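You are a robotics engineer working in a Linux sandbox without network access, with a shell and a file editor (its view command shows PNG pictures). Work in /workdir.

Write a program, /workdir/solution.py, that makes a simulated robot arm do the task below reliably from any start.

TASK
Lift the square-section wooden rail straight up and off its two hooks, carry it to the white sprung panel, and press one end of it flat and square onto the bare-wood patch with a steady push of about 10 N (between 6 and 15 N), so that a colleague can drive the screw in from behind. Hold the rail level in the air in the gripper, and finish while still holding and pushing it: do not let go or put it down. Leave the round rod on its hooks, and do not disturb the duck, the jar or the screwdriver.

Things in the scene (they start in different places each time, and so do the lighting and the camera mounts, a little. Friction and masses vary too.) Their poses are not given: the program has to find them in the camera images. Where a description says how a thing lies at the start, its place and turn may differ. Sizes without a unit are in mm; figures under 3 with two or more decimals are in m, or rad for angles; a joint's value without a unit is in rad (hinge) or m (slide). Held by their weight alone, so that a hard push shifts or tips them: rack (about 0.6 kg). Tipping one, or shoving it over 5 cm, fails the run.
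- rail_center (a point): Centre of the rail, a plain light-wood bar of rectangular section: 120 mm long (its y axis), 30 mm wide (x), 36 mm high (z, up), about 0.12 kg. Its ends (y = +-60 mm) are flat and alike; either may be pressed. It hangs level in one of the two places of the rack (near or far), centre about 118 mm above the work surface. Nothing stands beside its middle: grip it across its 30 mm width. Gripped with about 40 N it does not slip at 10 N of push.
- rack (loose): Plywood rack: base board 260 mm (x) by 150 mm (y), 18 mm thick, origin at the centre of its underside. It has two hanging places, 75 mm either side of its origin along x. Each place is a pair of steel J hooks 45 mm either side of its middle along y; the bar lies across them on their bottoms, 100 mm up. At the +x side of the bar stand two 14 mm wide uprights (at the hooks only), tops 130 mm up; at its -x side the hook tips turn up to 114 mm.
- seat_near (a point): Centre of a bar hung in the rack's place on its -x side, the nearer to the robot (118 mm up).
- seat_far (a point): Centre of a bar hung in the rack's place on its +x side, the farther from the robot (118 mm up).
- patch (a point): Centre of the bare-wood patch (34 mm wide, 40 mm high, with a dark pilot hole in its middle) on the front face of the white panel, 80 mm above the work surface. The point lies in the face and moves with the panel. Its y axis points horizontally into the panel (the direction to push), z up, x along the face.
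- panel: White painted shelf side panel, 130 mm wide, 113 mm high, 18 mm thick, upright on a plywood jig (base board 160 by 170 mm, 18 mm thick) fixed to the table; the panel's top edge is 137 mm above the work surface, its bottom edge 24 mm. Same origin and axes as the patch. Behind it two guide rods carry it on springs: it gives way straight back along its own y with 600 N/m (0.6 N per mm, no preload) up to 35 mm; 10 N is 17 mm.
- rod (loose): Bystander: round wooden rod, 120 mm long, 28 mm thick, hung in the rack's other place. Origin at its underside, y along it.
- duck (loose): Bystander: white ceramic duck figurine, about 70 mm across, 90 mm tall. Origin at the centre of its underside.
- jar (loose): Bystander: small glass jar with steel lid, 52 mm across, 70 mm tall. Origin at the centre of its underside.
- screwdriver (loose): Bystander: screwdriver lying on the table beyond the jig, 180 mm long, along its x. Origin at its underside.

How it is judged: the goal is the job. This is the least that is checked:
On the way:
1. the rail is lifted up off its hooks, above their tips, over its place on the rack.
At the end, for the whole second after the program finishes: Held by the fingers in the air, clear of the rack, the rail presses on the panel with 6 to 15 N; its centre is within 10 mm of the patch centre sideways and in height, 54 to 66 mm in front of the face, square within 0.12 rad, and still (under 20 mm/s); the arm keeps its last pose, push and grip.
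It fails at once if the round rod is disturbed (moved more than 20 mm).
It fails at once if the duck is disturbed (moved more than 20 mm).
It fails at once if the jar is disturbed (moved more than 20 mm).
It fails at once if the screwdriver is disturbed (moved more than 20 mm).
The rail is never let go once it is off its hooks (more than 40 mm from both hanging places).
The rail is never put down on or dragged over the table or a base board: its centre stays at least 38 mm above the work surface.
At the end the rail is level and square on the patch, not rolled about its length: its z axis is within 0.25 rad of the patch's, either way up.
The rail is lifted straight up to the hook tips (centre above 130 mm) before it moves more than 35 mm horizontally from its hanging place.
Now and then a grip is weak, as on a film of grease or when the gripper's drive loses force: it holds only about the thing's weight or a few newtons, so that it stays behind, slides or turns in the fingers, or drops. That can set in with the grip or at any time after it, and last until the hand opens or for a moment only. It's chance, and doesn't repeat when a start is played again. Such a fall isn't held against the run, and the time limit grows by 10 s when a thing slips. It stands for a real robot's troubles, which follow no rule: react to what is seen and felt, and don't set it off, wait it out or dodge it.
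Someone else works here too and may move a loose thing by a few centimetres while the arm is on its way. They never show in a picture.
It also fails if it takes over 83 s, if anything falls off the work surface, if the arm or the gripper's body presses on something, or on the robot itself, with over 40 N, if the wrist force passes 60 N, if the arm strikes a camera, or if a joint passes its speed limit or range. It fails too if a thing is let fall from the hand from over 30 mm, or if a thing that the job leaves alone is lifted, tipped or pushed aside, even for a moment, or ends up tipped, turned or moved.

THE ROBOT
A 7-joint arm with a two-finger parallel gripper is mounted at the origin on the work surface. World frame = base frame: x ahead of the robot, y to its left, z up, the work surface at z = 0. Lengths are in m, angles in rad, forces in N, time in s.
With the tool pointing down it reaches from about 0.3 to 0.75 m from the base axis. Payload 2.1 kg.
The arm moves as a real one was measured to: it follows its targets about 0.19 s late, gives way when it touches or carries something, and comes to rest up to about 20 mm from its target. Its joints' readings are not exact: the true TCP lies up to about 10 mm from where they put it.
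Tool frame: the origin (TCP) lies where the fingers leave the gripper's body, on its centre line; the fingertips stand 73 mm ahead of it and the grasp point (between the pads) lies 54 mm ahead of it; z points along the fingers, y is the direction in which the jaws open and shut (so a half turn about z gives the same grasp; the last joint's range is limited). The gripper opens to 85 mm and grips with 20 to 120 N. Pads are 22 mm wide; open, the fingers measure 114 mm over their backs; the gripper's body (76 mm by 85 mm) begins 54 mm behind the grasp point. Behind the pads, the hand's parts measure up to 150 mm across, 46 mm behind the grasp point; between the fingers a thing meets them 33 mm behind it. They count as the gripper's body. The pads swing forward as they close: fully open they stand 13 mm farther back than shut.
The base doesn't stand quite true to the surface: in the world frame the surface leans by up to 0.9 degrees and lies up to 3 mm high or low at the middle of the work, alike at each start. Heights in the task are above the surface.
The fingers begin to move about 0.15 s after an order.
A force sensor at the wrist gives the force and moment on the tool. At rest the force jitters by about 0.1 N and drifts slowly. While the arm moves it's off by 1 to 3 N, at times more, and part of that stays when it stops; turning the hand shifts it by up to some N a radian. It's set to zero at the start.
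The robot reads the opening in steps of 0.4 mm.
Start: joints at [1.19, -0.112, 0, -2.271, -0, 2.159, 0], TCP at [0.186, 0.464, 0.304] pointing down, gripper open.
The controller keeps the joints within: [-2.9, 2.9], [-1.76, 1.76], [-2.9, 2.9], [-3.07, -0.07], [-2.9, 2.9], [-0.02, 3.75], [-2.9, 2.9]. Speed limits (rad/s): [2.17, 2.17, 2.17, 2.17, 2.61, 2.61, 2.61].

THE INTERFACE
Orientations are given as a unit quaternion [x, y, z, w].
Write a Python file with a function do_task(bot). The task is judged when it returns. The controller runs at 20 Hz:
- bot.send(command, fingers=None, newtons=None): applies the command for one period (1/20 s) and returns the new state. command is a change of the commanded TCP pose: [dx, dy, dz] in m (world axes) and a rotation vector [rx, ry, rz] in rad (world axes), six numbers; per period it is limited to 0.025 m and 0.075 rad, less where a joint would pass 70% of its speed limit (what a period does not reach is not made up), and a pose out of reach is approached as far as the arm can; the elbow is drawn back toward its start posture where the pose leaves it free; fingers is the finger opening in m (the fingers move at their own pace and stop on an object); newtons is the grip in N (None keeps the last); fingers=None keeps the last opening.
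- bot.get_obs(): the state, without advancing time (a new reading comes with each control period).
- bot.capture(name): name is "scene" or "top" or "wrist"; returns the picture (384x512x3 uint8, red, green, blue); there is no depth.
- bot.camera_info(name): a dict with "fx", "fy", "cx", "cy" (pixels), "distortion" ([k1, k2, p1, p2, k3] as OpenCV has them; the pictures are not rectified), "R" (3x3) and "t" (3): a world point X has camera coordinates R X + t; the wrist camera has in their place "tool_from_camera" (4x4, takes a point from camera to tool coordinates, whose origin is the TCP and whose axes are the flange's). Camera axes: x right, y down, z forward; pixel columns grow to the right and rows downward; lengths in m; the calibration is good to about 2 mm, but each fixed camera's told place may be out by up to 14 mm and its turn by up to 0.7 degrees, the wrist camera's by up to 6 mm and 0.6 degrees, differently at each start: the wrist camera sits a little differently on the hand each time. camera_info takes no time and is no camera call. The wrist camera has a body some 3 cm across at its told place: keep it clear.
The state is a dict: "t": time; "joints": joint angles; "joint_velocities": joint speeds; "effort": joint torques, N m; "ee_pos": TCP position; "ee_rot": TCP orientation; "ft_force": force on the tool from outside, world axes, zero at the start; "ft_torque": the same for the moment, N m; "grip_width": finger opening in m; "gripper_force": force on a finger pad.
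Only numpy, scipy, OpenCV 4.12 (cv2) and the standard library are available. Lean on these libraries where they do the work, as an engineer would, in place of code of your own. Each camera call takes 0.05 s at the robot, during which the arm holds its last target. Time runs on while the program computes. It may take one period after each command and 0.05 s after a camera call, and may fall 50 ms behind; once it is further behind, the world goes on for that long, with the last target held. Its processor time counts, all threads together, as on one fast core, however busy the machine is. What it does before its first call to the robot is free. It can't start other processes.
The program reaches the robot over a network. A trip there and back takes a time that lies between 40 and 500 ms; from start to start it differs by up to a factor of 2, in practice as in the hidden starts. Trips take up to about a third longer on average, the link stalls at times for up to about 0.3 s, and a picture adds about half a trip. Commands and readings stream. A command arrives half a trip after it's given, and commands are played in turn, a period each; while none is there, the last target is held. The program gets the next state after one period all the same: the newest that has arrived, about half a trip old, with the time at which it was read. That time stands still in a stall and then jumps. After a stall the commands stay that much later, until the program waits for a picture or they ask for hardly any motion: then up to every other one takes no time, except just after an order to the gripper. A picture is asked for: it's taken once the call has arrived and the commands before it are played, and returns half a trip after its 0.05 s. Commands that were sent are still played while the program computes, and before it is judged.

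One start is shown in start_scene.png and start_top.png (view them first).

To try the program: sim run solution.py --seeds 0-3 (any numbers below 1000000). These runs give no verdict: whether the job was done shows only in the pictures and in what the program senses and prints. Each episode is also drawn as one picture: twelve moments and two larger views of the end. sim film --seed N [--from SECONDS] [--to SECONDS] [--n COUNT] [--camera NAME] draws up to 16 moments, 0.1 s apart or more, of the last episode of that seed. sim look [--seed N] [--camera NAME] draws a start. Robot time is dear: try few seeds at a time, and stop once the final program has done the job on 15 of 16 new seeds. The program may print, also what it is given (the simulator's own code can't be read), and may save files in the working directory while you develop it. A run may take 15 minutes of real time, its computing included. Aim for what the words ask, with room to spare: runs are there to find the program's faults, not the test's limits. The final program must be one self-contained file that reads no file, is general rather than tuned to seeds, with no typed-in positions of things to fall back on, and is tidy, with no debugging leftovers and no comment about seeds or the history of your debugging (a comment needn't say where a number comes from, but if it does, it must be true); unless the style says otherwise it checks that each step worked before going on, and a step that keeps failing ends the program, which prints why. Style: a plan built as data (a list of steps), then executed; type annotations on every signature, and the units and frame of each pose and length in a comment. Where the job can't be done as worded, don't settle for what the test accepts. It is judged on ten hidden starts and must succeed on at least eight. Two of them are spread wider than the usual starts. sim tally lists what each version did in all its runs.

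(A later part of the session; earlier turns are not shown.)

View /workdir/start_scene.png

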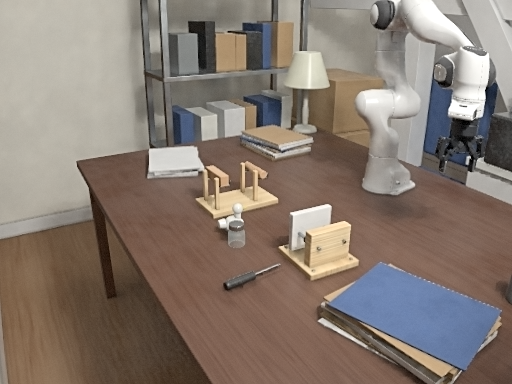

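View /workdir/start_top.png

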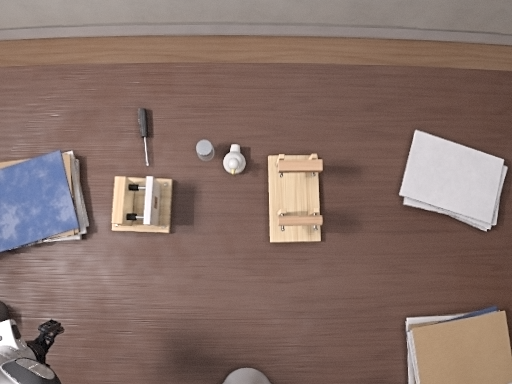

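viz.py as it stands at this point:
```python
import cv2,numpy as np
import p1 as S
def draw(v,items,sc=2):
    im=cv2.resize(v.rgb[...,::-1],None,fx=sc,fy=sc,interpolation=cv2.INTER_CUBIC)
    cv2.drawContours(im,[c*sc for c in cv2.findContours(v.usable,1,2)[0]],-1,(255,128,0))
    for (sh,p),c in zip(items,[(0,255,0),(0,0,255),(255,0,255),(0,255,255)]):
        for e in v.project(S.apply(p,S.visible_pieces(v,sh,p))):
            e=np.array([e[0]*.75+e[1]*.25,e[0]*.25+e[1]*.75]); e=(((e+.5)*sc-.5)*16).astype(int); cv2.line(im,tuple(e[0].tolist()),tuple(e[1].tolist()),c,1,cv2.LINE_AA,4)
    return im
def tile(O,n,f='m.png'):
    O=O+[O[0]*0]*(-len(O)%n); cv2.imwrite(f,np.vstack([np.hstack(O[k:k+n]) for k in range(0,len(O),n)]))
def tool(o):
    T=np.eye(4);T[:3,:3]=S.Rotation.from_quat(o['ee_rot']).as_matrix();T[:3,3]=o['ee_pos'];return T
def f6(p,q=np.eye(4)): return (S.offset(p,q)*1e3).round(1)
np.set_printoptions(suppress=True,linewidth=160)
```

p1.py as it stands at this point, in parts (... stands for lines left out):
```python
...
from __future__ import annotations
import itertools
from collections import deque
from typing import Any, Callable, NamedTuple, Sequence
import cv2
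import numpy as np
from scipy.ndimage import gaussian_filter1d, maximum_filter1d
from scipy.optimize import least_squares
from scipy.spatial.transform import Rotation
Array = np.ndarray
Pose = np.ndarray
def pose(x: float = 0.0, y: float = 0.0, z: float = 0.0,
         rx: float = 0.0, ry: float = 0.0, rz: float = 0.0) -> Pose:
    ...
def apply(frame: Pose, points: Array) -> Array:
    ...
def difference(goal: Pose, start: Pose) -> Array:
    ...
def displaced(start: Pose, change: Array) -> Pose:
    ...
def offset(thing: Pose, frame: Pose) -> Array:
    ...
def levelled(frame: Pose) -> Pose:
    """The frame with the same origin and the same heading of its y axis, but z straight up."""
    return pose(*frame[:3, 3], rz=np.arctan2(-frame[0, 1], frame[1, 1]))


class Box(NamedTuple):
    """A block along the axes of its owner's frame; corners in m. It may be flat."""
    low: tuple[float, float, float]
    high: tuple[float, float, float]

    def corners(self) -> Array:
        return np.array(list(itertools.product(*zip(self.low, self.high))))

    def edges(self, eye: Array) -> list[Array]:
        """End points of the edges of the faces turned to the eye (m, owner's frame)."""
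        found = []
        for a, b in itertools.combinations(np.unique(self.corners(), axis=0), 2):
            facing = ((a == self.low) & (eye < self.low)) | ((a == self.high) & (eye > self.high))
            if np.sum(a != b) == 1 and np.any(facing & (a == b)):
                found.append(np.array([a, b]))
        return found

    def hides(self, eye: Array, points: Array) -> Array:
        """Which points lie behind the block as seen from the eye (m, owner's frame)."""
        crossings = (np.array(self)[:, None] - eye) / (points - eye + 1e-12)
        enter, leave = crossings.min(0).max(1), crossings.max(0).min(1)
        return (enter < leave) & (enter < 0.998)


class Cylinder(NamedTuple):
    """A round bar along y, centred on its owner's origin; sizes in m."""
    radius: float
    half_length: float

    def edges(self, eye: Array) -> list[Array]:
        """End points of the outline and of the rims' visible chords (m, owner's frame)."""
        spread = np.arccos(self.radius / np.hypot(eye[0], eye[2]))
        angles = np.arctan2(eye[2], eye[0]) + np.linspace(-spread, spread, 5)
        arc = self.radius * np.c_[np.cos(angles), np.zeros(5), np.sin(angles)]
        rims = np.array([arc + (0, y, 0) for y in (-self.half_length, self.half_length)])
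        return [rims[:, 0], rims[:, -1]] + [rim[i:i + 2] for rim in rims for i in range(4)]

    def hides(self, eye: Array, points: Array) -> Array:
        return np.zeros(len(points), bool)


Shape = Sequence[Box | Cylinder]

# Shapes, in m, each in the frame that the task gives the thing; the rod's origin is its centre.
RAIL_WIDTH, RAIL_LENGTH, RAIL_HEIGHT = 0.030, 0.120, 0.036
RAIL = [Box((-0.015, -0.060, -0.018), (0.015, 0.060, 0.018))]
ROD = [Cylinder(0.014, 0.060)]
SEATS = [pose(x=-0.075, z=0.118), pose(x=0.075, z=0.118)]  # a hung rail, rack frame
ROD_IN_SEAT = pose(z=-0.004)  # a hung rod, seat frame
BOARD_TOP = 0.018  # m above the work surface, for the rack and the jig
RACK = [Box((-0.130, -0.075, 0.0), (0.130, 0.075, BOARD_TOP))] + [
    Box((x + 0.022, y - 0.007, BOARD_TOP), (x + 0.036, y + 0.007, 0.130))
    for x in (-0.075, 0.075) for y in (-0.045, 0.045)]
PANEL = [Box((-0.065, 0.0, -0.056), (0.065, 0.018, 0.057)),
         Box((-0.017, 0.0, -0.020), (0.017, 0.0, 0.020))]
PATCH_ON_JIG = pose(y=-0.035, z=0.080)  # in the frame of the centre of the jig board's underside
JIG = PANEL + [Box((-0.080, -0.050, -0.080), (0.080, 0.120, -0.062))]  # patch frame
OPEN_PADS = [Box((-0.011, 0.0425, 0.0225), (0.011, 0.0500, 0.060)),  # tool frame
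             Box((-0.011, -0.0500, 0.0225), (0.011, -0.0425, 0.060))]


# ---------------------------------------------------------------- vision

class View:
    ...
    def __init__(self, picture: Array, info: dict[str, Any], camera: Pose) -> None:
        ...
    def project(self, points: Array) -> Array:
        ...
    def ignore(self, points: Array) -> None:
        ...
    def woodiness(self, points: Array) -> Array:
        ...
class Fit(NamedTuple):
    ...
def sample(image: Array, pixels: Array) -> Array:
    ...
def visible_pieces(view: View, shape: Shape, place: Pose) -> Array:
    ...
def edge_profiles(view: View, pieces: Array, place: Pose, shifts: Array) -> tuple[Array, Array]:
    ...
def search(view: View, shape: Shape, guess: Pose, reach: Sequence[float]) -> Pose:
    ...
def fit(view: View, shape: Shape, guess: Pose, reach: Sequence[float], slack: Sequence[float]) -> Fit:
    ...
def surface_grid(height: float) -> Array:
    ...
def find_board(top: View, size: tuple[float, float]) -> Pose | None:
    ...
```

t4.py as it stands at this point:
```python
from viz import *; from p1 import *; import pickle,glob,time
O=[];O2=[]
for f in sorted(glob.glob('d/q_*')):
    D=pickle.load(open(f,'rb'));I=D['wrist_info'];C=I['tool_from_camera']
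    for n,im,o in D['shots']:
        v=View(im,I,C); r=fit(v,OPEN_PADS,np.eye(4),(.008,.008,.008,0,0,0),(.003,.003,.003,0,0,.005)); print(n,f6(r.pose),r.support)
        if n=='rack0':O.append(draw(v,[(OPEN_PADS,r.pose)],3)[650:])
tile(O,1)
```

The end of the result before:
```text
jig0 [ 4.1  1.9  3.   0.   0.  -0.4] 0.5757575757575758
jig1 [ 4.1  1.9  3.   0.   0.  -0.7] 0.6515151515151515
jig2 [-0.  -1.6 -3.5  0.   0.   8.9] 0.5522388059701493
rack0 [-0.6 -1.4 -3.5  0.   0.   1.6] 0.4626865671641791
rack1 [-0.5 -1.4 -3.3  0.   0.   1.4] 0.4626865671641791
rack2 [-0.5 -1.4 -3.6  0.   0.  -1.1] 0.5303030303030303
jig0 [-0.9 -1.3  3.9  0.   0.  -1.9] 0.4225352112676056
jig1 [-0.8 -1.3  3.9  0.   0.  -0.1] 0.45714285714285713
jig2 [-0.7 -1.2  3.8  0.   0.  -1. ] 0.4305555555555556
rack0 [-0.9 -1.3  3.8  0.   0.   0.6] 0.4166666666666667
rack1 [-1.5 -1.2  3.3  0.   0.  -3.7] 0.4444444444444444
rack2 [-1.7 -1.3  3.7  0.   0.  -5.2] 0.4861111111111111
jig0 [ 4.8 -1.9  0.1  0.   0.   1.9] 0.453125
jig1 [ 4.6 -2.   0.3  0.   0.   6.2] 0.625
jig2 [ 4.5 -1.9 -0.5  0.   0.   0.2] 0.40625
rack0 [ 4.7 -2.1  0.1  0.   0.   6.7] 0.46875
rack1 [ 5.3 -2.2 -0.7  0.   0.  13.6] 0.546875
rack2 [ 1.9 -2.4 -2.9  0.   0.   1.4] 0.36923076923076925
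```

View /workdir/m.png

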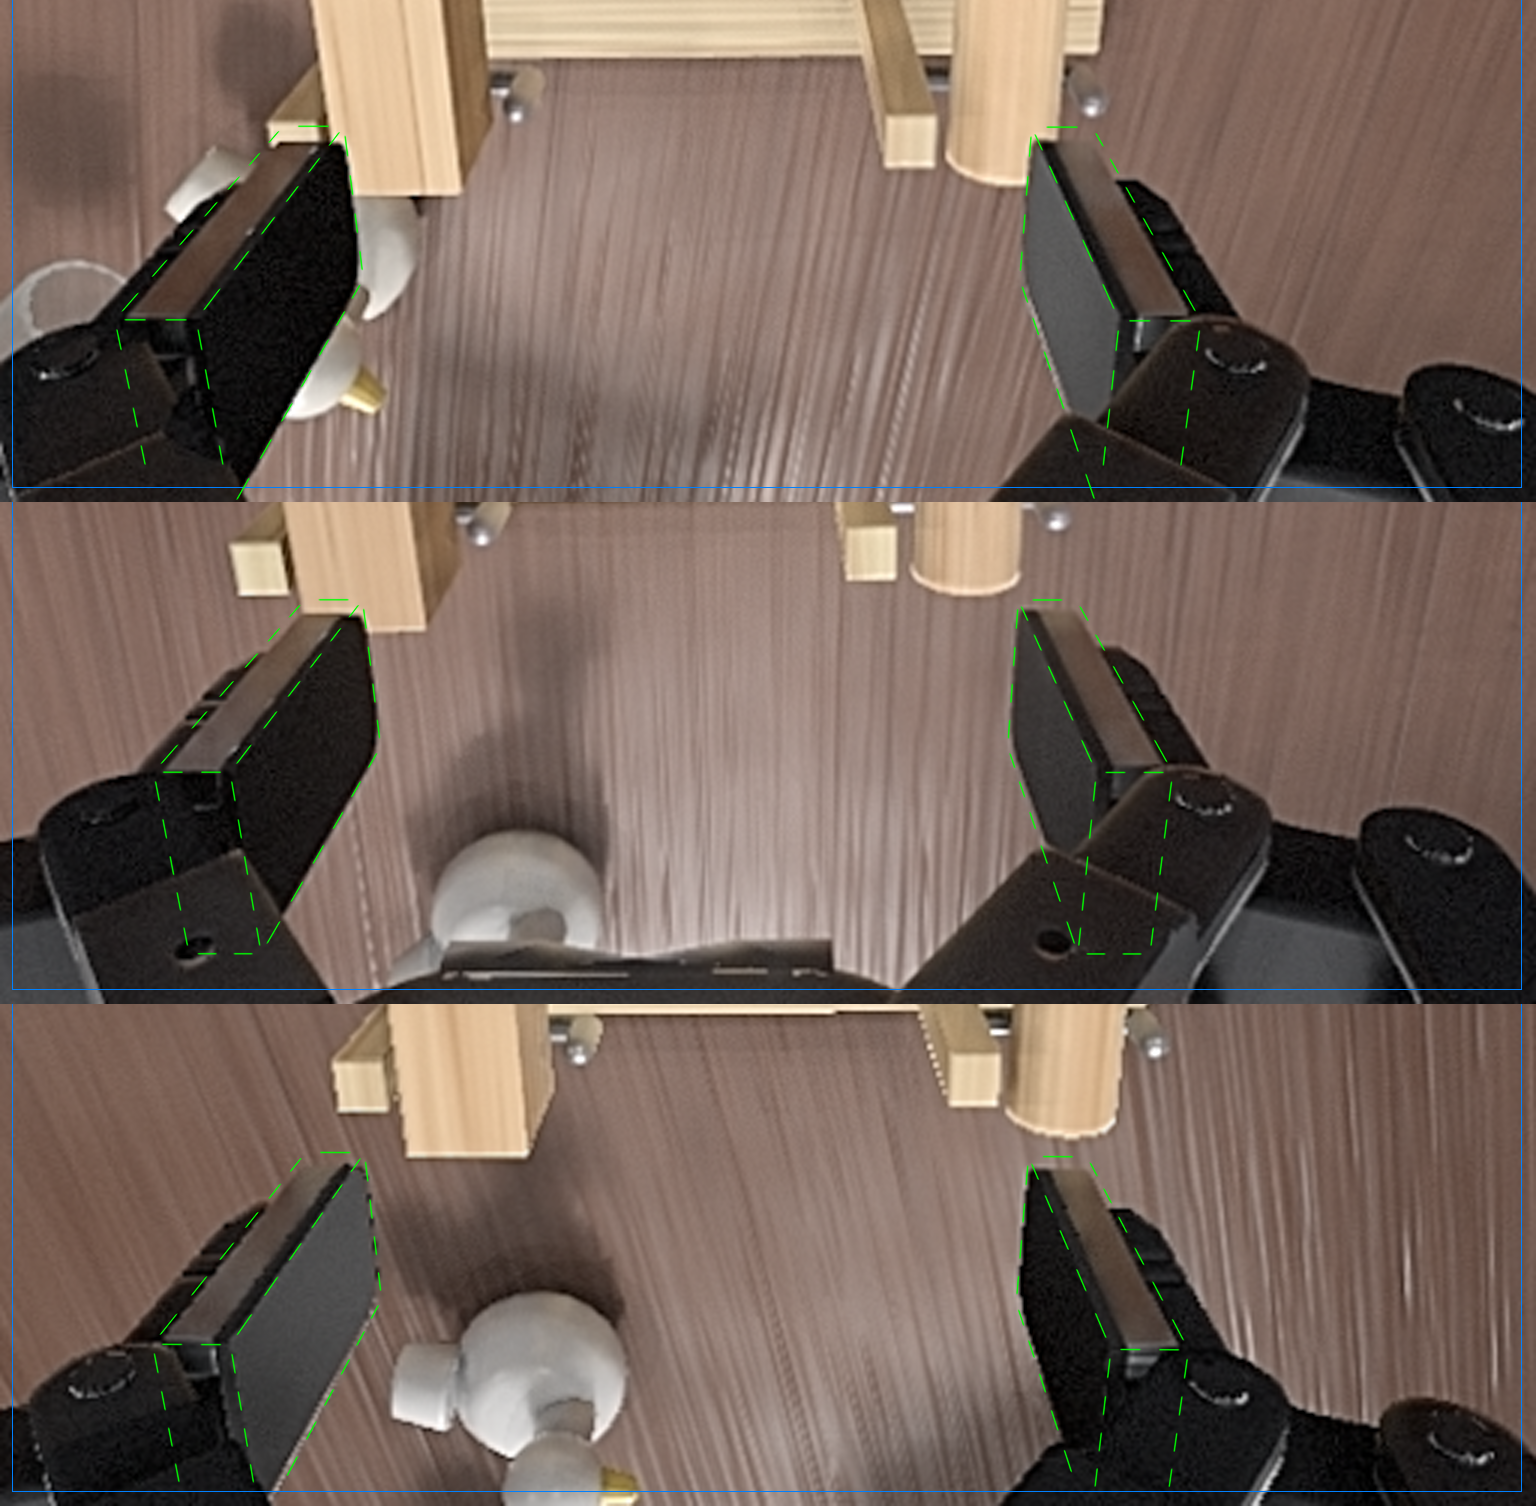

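```bash
cd /workdir; python3 - <<'E'
s=open('p1.py').read()
a=s.index('OPEN_PADS = ');b=s.index('\n\n\n# ----',a)
s=s[:a]+'''PAD_OUTLINES = [line for y in (-0.0426, 0.0426) for line in (  # open hand, tool frame
    Box((-0.009, y, 0.060), (0.009, y, 0.060)),
    Box((0.011, y, 0.043), (0.011, y, 0.058)),
    Box((-0.010, min(y, 1.15 * y), 0.060), (-0.010, max(y, 1.15 * y), 0.060)))]


def hand_blocks(opening: float) -> list[Box]:
    """Blocks (m, tool frame) that cover the hand in the wrist picture at an opening (m)."""
    inner = opening / 2 - 0.001
    tip = 0.074 - 0.013 * (opening / 0.085) ** 2
    blocks = [Box((-0.040, -0.045, -0.012), (0.0, 0.045, -0.010))]
    for x, near, far, z in ((0.012, inner, inner + 0.013, tip), (0.020, inner - 0.003, 0.075, tip - 0.040)):
        blocks += [Box((-x, near, 0.0), (x, far, z)), Box((-x, -far, 0.0), (x, -near, z))]
    return blocks'''+s[b:]
open('p1.py','w').write(s)
E
cat >> viz.py <<'E'
def calib(im,I):
    C=I['tool_from_camera'];r=S.fit(S.View(im,I,C),S.PAD_OUTLINES,np.eye(4),(.008,.008,.008,0,0,0),(.003,.003,.003,0,0,.002)); return np.linalg.inv(r.pose)@C,r
def wv(im,o,I,C):
    T=tool(o);v=S.View(im,I,T@C)
    for b in S.hand_blocks(o['grip_width']): v.ignore(S.apply(T,b.corners()))
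    return v
E
cat > t4.py <<'E'
from viz import *; from p1 import *; import pickle,glob,time
O=[];O2=[]
for f in sorted(glob.glob('d/q_*')):
    D=pickle.load(open(f,'rb'));I=D['wrist_info']
    for n,im,o in D['shots']:
        C,r=calib(im,I);v=wv(im,o,I,C);print(n,f6(r.pose)[:3],round(r.support,2),end=' ');t=time.process_time()
        if 'jig' in n:
            g=pose(*D['jig'][:2],rz=D['jig'][2])@PATCH_ON_JIG
            r=fit(v,PANEL,g,(.03,.03,.01,0,0,.1),(.005,.005,.005,.005,.005,.03));print(f6(r.pose,g),round(r.support,2),time.process_time()-t)
            if n!='jig1':O.append(draw(v,[(JIG,r.pose)]))
        else:
            g=pose(*D['rack'][:2],rz=D['rack'][2])
            r=fit(v,RACK[:1],g,(.04,.04,0,0,0,.1),(.005,.005,.005,.005,.005,.03));print(f6(r.pose,g),round(r.support,2))
            if n!='rack1':O2.append(draw(v,[(RACK,r.pose),(RAIL,r.pose@SEATS[1]),(ROD,r.pose@SEATS[0]@ROD_IN_SEAT)]))
tile(O[:4],2);tile(O2[:4],2,'w.png')
E
python3 t4.py
```

View /workdir/m.png

View /workdir/w.png

```text
jig0 [-0.3 -1.5 -3.6] 0.67 [ 5.6 -9.6 -6.4 -1.4 -1.3 -8. ] 0.75 0.1564765400000001
jig1 [-0.2 -1.5 -3.8] 0.83 [  6.3 -12.9  -5.   -0.4 -12.7  -7.1] 1.0 0.12862509799999988
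jig2 [-0.5 -1.5 -3.9] 0.83 [  6.  -10.6  -2.9  -9.3  -2.    0.2] 0.88 0.1299444190000001
rack0 [-0.  -1.4 -3.8] 0.83 [18.1  9.3 -0.8  0.5 -0.3 -6.7] 0.75
rack1 [-0.2 -1.5 -3.8] 0.83 [ 5.2  9.8  0.2  3.8 -7.3 -5.4] 0.87
rack2 [-0.1 -1.4 -3.6] 0.75 [ 6.1 10.3 -0.5  0.   0.7 -4.2] 0.71
jig0 [-0.6 -1.4  3.7] 0.75 [ 14.4 -21.6  -6.9  -0.5  -0.8  16.5] 0.67 0.1585258220000001
jig1 [-0.5 -1.3  3.6] 0.92 [ 12.6 -24.8  -5.8  -1.2  -3.6  21.8] 0.98 0.10811998199999984
jig2 [-0.4 -1.2  4. ] 0.75 [ 13.1 -22.4  -2.4  -9.   -0.2  18.1] 0.9 0.11431782499999965
rack0 [-0.8 -1.4  3.5] 0.92 [34.  -6.8  0.3  0.1  0.8 18.2] 0.81
rack1 [-0.7 -1.4  3.5] 0.83 [15.  -7.6  2.7  0.1 -5.9 19.9] 0.93
rack2 [-0.9 -1.4  3.5] 0.92 [15.7 -8.   1.9 -6.9 -1.6 19.7] 0.89
jig0 [ 5.3 -2.2 -0.3] 0.83 [-11.9 -22.8  -5.4  -3.6  -0.4  -1.6] 0.7 0.17265217700000068
jig1 [ 5.5 -2.   0.1] 0.83 [-13.  -25.6  -4.8 -12.8   0.6  -9.8] 0.93 0.1450234969999995
jig2 [ 5.  -2.2 -0.3] 0.75 [-11.7 -23.   -5.5 -12.4  -1.    4.6] 0.77 0.14492054499999973
rack0 [ 5.  -2.2 -0. ] 0.75 [ -7.3 -10.1   4.3 -13.   -0.7   6. ] 0.78
rack1 [ 5.  -2.3 -0.1] 0.75 [-9.8 -9.8  0.2  0.3 -0.5 11.1] 0.93
rack2 [ 4.9 -2.3 -0.1] 0.75 [-9.6 -9.6  0.1 -4.5 -5.6  7.4] 0.85
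```

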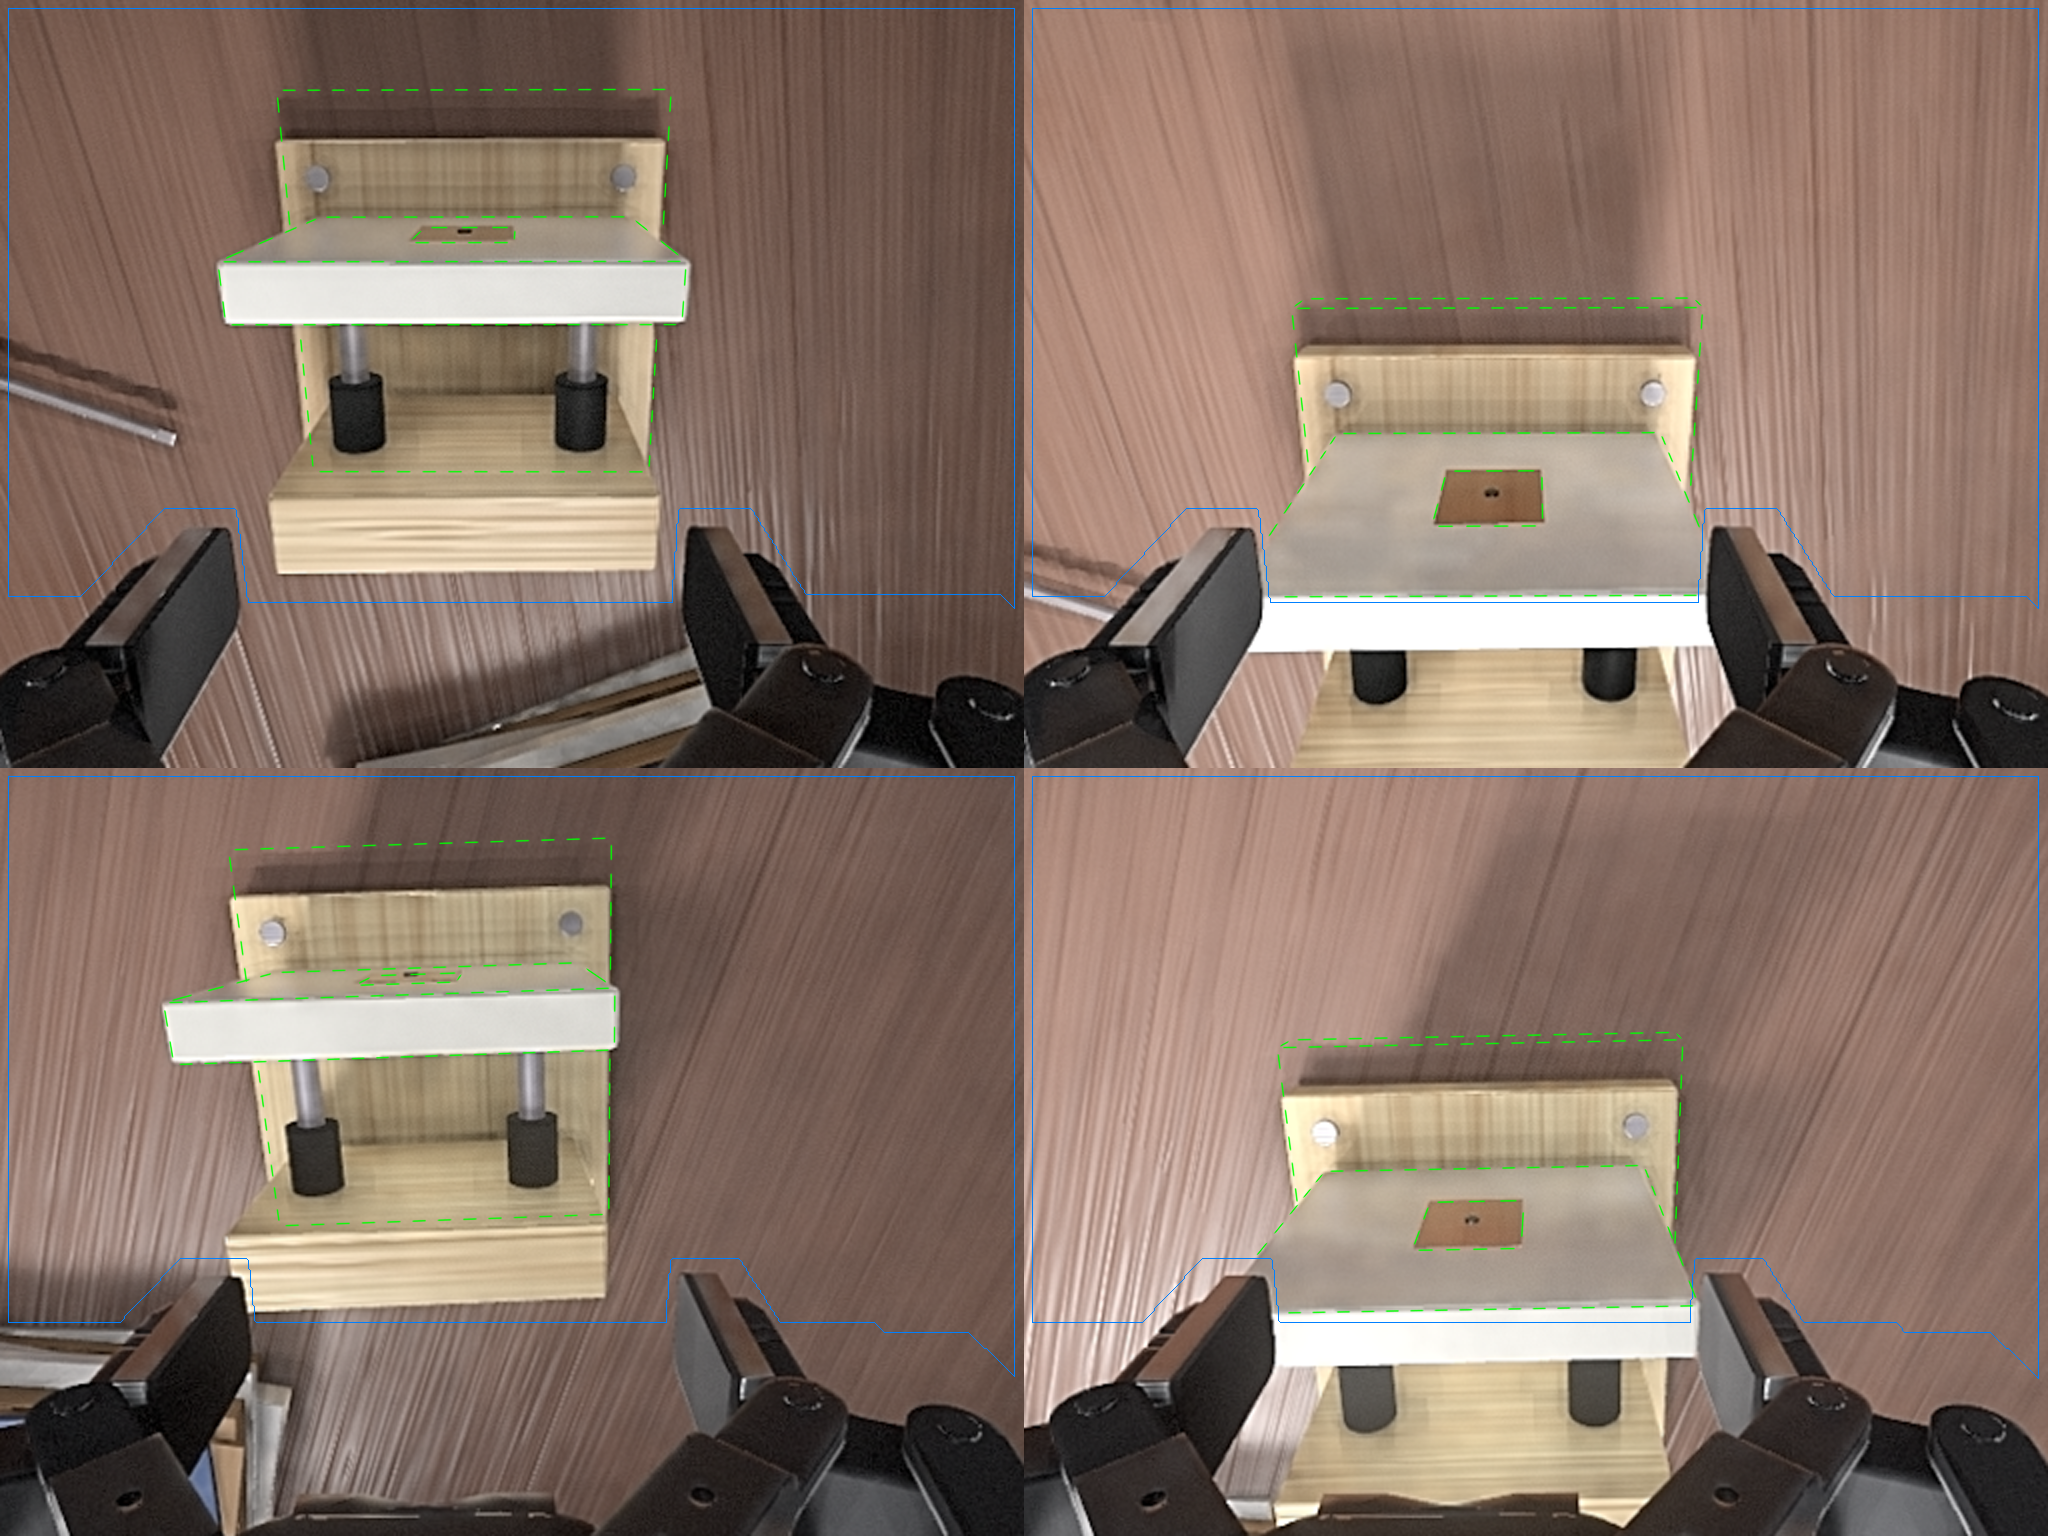

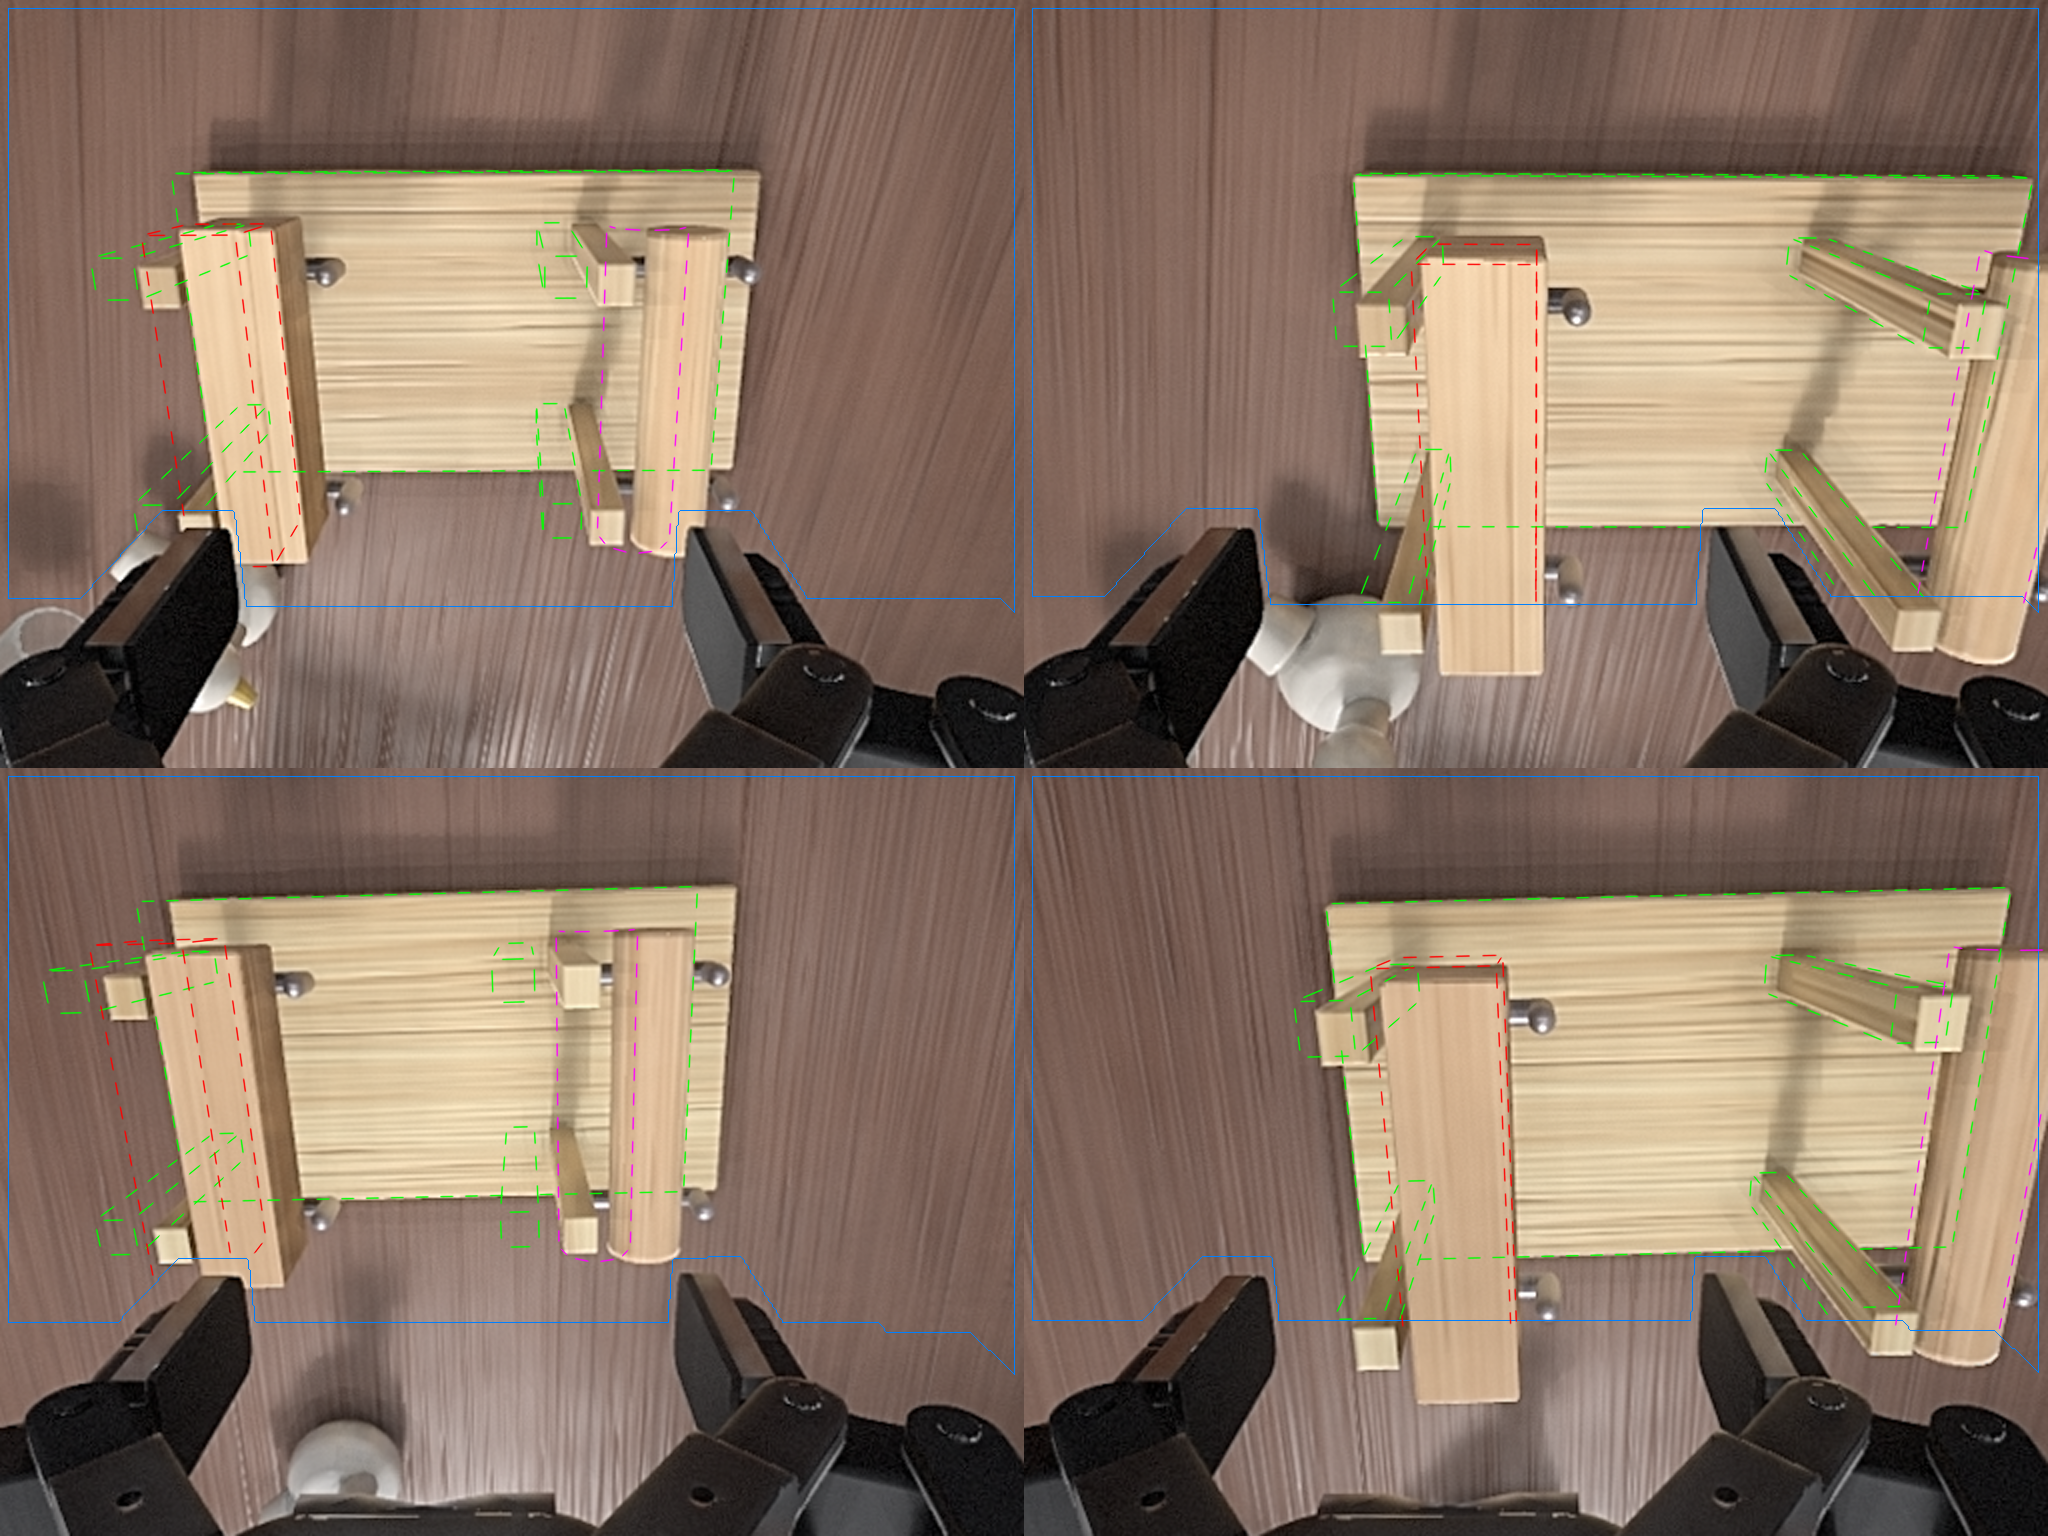

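```bash
cd /workdir; python3 - <<'E'
s=open('p1.py').read()
s=s.replace("Box((-0.040, -0.045, -0.012), (0.0, 0.045, -0.010))","Box((-0.022, -0.045, -0.012), (0.0, 0.045, -0.010))")
s=s.replace("pose(y=-0.035, z=0.080)","pose(y=-0.060, z=0.080)").replace("(-0.080, -0.050, -0.080), (0.080, 0.120,","(-0.080, -0.025, -0.080), (0.080, 0.145,")
s=s.replace('''    """A round bar along y, centred on its owner's origin; sizes in m."""
''','''    """A round bar along the y axis of its owner's frame; centre and sizes in m."""
    centre: tuple[float, float, float]
''').replace("arc = self.radius * np.c_","arc = self.centre + self.radius * np.c_").replace('''        spread = np.arccos(self.radius / np.hypot(eye[0], eye[2]))
        angles = np.arctan2(eye[2], eye[0]) +''','''        x, _, z = eye - self.centre
        spread = np.arccos(self.radius / np.hypot(x, z))
        angles = np.arctan2(z, x) +''').replace("Cylinder(0.014, 0.060)","Cylinder((0.0, 0.0, -0.004), 0.014, 0.060)")
s=s.replace('''ROD_IN_SEAT = pose(z=-0.004)  # a hung rod, seat frame\n''','')
s=s.replace("# Shapes, in m, each in the frame that the task gives the thing; the rod's origin is its centre.","# Shapes, in m, each in the frame that the task gives the thing; the rod's is that of its seat.")
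s=s.replace('''    def corners(self)''','''    def shifted(self, shift: Array) -> Box:
        return Box(tuple(self.low + shift), tuple(self.high + shift))

    def corners(self)''').replace('''    half_length: float
''','''    half_length: float

    def shifted(self, shift: Array) -> Cylinder:
        return self._replace(centre=tuple(self.centre + shift))
''')
s=s.replace('''def hand_blocks''','''def loaded_rack(seat: int) -> Shape:
    """The rack with the rail in the given seat and the rod in the other (m, rack frame)."""
    return RACK + [RAIL[0].shifted(SEATS[seat][:3, 3]), ROD[0].shifted(SEATS[1 - seat][:3, 3])]


def hand_blocks''')
s=s.replace("x + 0.022, y","x + 0.018, y").replace("x + 0.036, y","x + 0.030, y")
open('p1.py','w').write(s)
E
cat > t5.py <<'E'
from viz import *; from p1 import *; import pickle,glob,time
O=[]
for f in sorted(glob.glob('d/q_*')):
    D=pickle.load(open(f,'rb'));I=D['wrist_info']
    for n,im,o in D['shots'][3:]:
        C,r=calib(im,I);v=wv(im,o,I,C)
        g=pose(*D['rack'][:2],rz=D['rack'][2]);t=time.process_time()
        R=[fit(v,loaded_rack(s),g,(.05,.05,0,0,0,.15),(.005,.005,.005,.005,.005,.03)) for s in (0,1)]
        r=max(R,key=lambda r:r.support);print(n,[round(r.support,2) for r in R],f6(r.pose,g),time.process_time()-t)
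        for s in (0,1):
            F=[fit(v,sh,r.pose@SEATS[s],(.006,.012,0,0,0,.05),(.002,.002,.001,.002,.002,.02)) for sh in (RAIL,ROD)]
            print('   ',s,[round(x.support,2) for x in F],f6(F[1-s].pose,r.pose@SEATS[s]))
        if n!='rack1':O.append(draw(v,[(loaded_rack(1),r.pose),(RAIL,F[0].pose)]))
tile(O[2:],2,'w.png')
E
python3 t5.py
```

View /workdir/w.png

```text
rack0 [0.54, 0.74] [  6.6   9.2   0.9 -16.1 -13.1  -9.3] 0.8830604339999999
    0 [0.62, 0.93] [-0.5 -0.3  0.1  0.1 -0.  -0.4]
    1 [0.94, 0.87] [ 0.4 -3.8 -1.3  0.  -0.3 -1.2]
rack1 [0.71, 0.68] [ 5.7  9.4  2.7 -2.  -6.  -8. ] 0.7383665330000002
    0 [0.64, 1.0] [-1.2  1.3 -0.4 -0.1 -0.   2.2]
    1 [0.9, 0.89] [  0.3 -12.5  -0.    0.   -0.   11.8]
rack2 [0.56, 0.6] [  5.8  10.4  -0.7   7.5 -14.7  -7.4] 0.9861658490000003
    0 [0.56, 0.94] [ -1.2   0.4   0.1  -0.    0.  -17.1]
    1 [0.8, 0.55] [ 0.1 -0.2 -1.9 -0.3  0.1  1.9]
rack0 [0.57, 0.83] [ 16.8  -7.5   2.6 -21.9 -14.8  17.8] 0.7941303169999996
    0 [0.86, 0.94] [-0.5 -0.7 -0.1  0.   0.   2.2]
    1 [0.94, 0.76] [ 0.8  0.6 -1.8 -0.  -0.4 -3.1]
rack1 [0.7, 0.69] [15.3 -7.8  4.5 -8.9  2.1 19. ] 0.665999856
    0 [0.71, 0.9] [-2.  -0.8 -0.1  0.1 -0.   1. ]
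    1 [0.0, 0.0] [ -2.  -12.   -0.   -0.    0.  -33.3]
rack2 [0.6, 0.74] [ 15.5  -8.    3.  -28.8 -12.8  17.9] 1.000476634
    0 [0.59, 0.92] [-0.2 -3.5  0.   0.   0.   2.8]
    1 [0.8, 0.5] [-0.1  0.5 -1.1 -0.2 -0.7 -4.6]
rack0 [0.56, 0.8] [ -8.8 -10.    2.3 -21.2 -16.9   4.6] 0.9586214519999992
    0 [0.71, 0.91] [-0.3  3.4 -0.   0.   0.   2.3]
    1 [0.98, 0.53] [ 0.2  1.7 -0.8 -0.1 -0.4 -2. ]
rack1 [0.71, 0.7] [ -9.  -10.2   2.9 -16.6  -1.1   8.4] 0.7620859460000009
    0 [0.59, 0.95] [-2.2  4.7 -1.7 -0.  -0.  -1. ]
    1 [0.83, 0.64] [-0.4  3.1 -0.   0.1 -0.1 -1. ]
rack2 [0.74, 0.73] [ -9.6  -9.8   2.2 -20.3   2.4   7.2] 1.0420912420000015
    0 [0.48, 0.8] [-1.4  2.3  0.2  0.  -0.  -4.6]
    1 [0.94, 0.42] [-2.4  2.7  0.  -0.2 -0.  -0.9]
```

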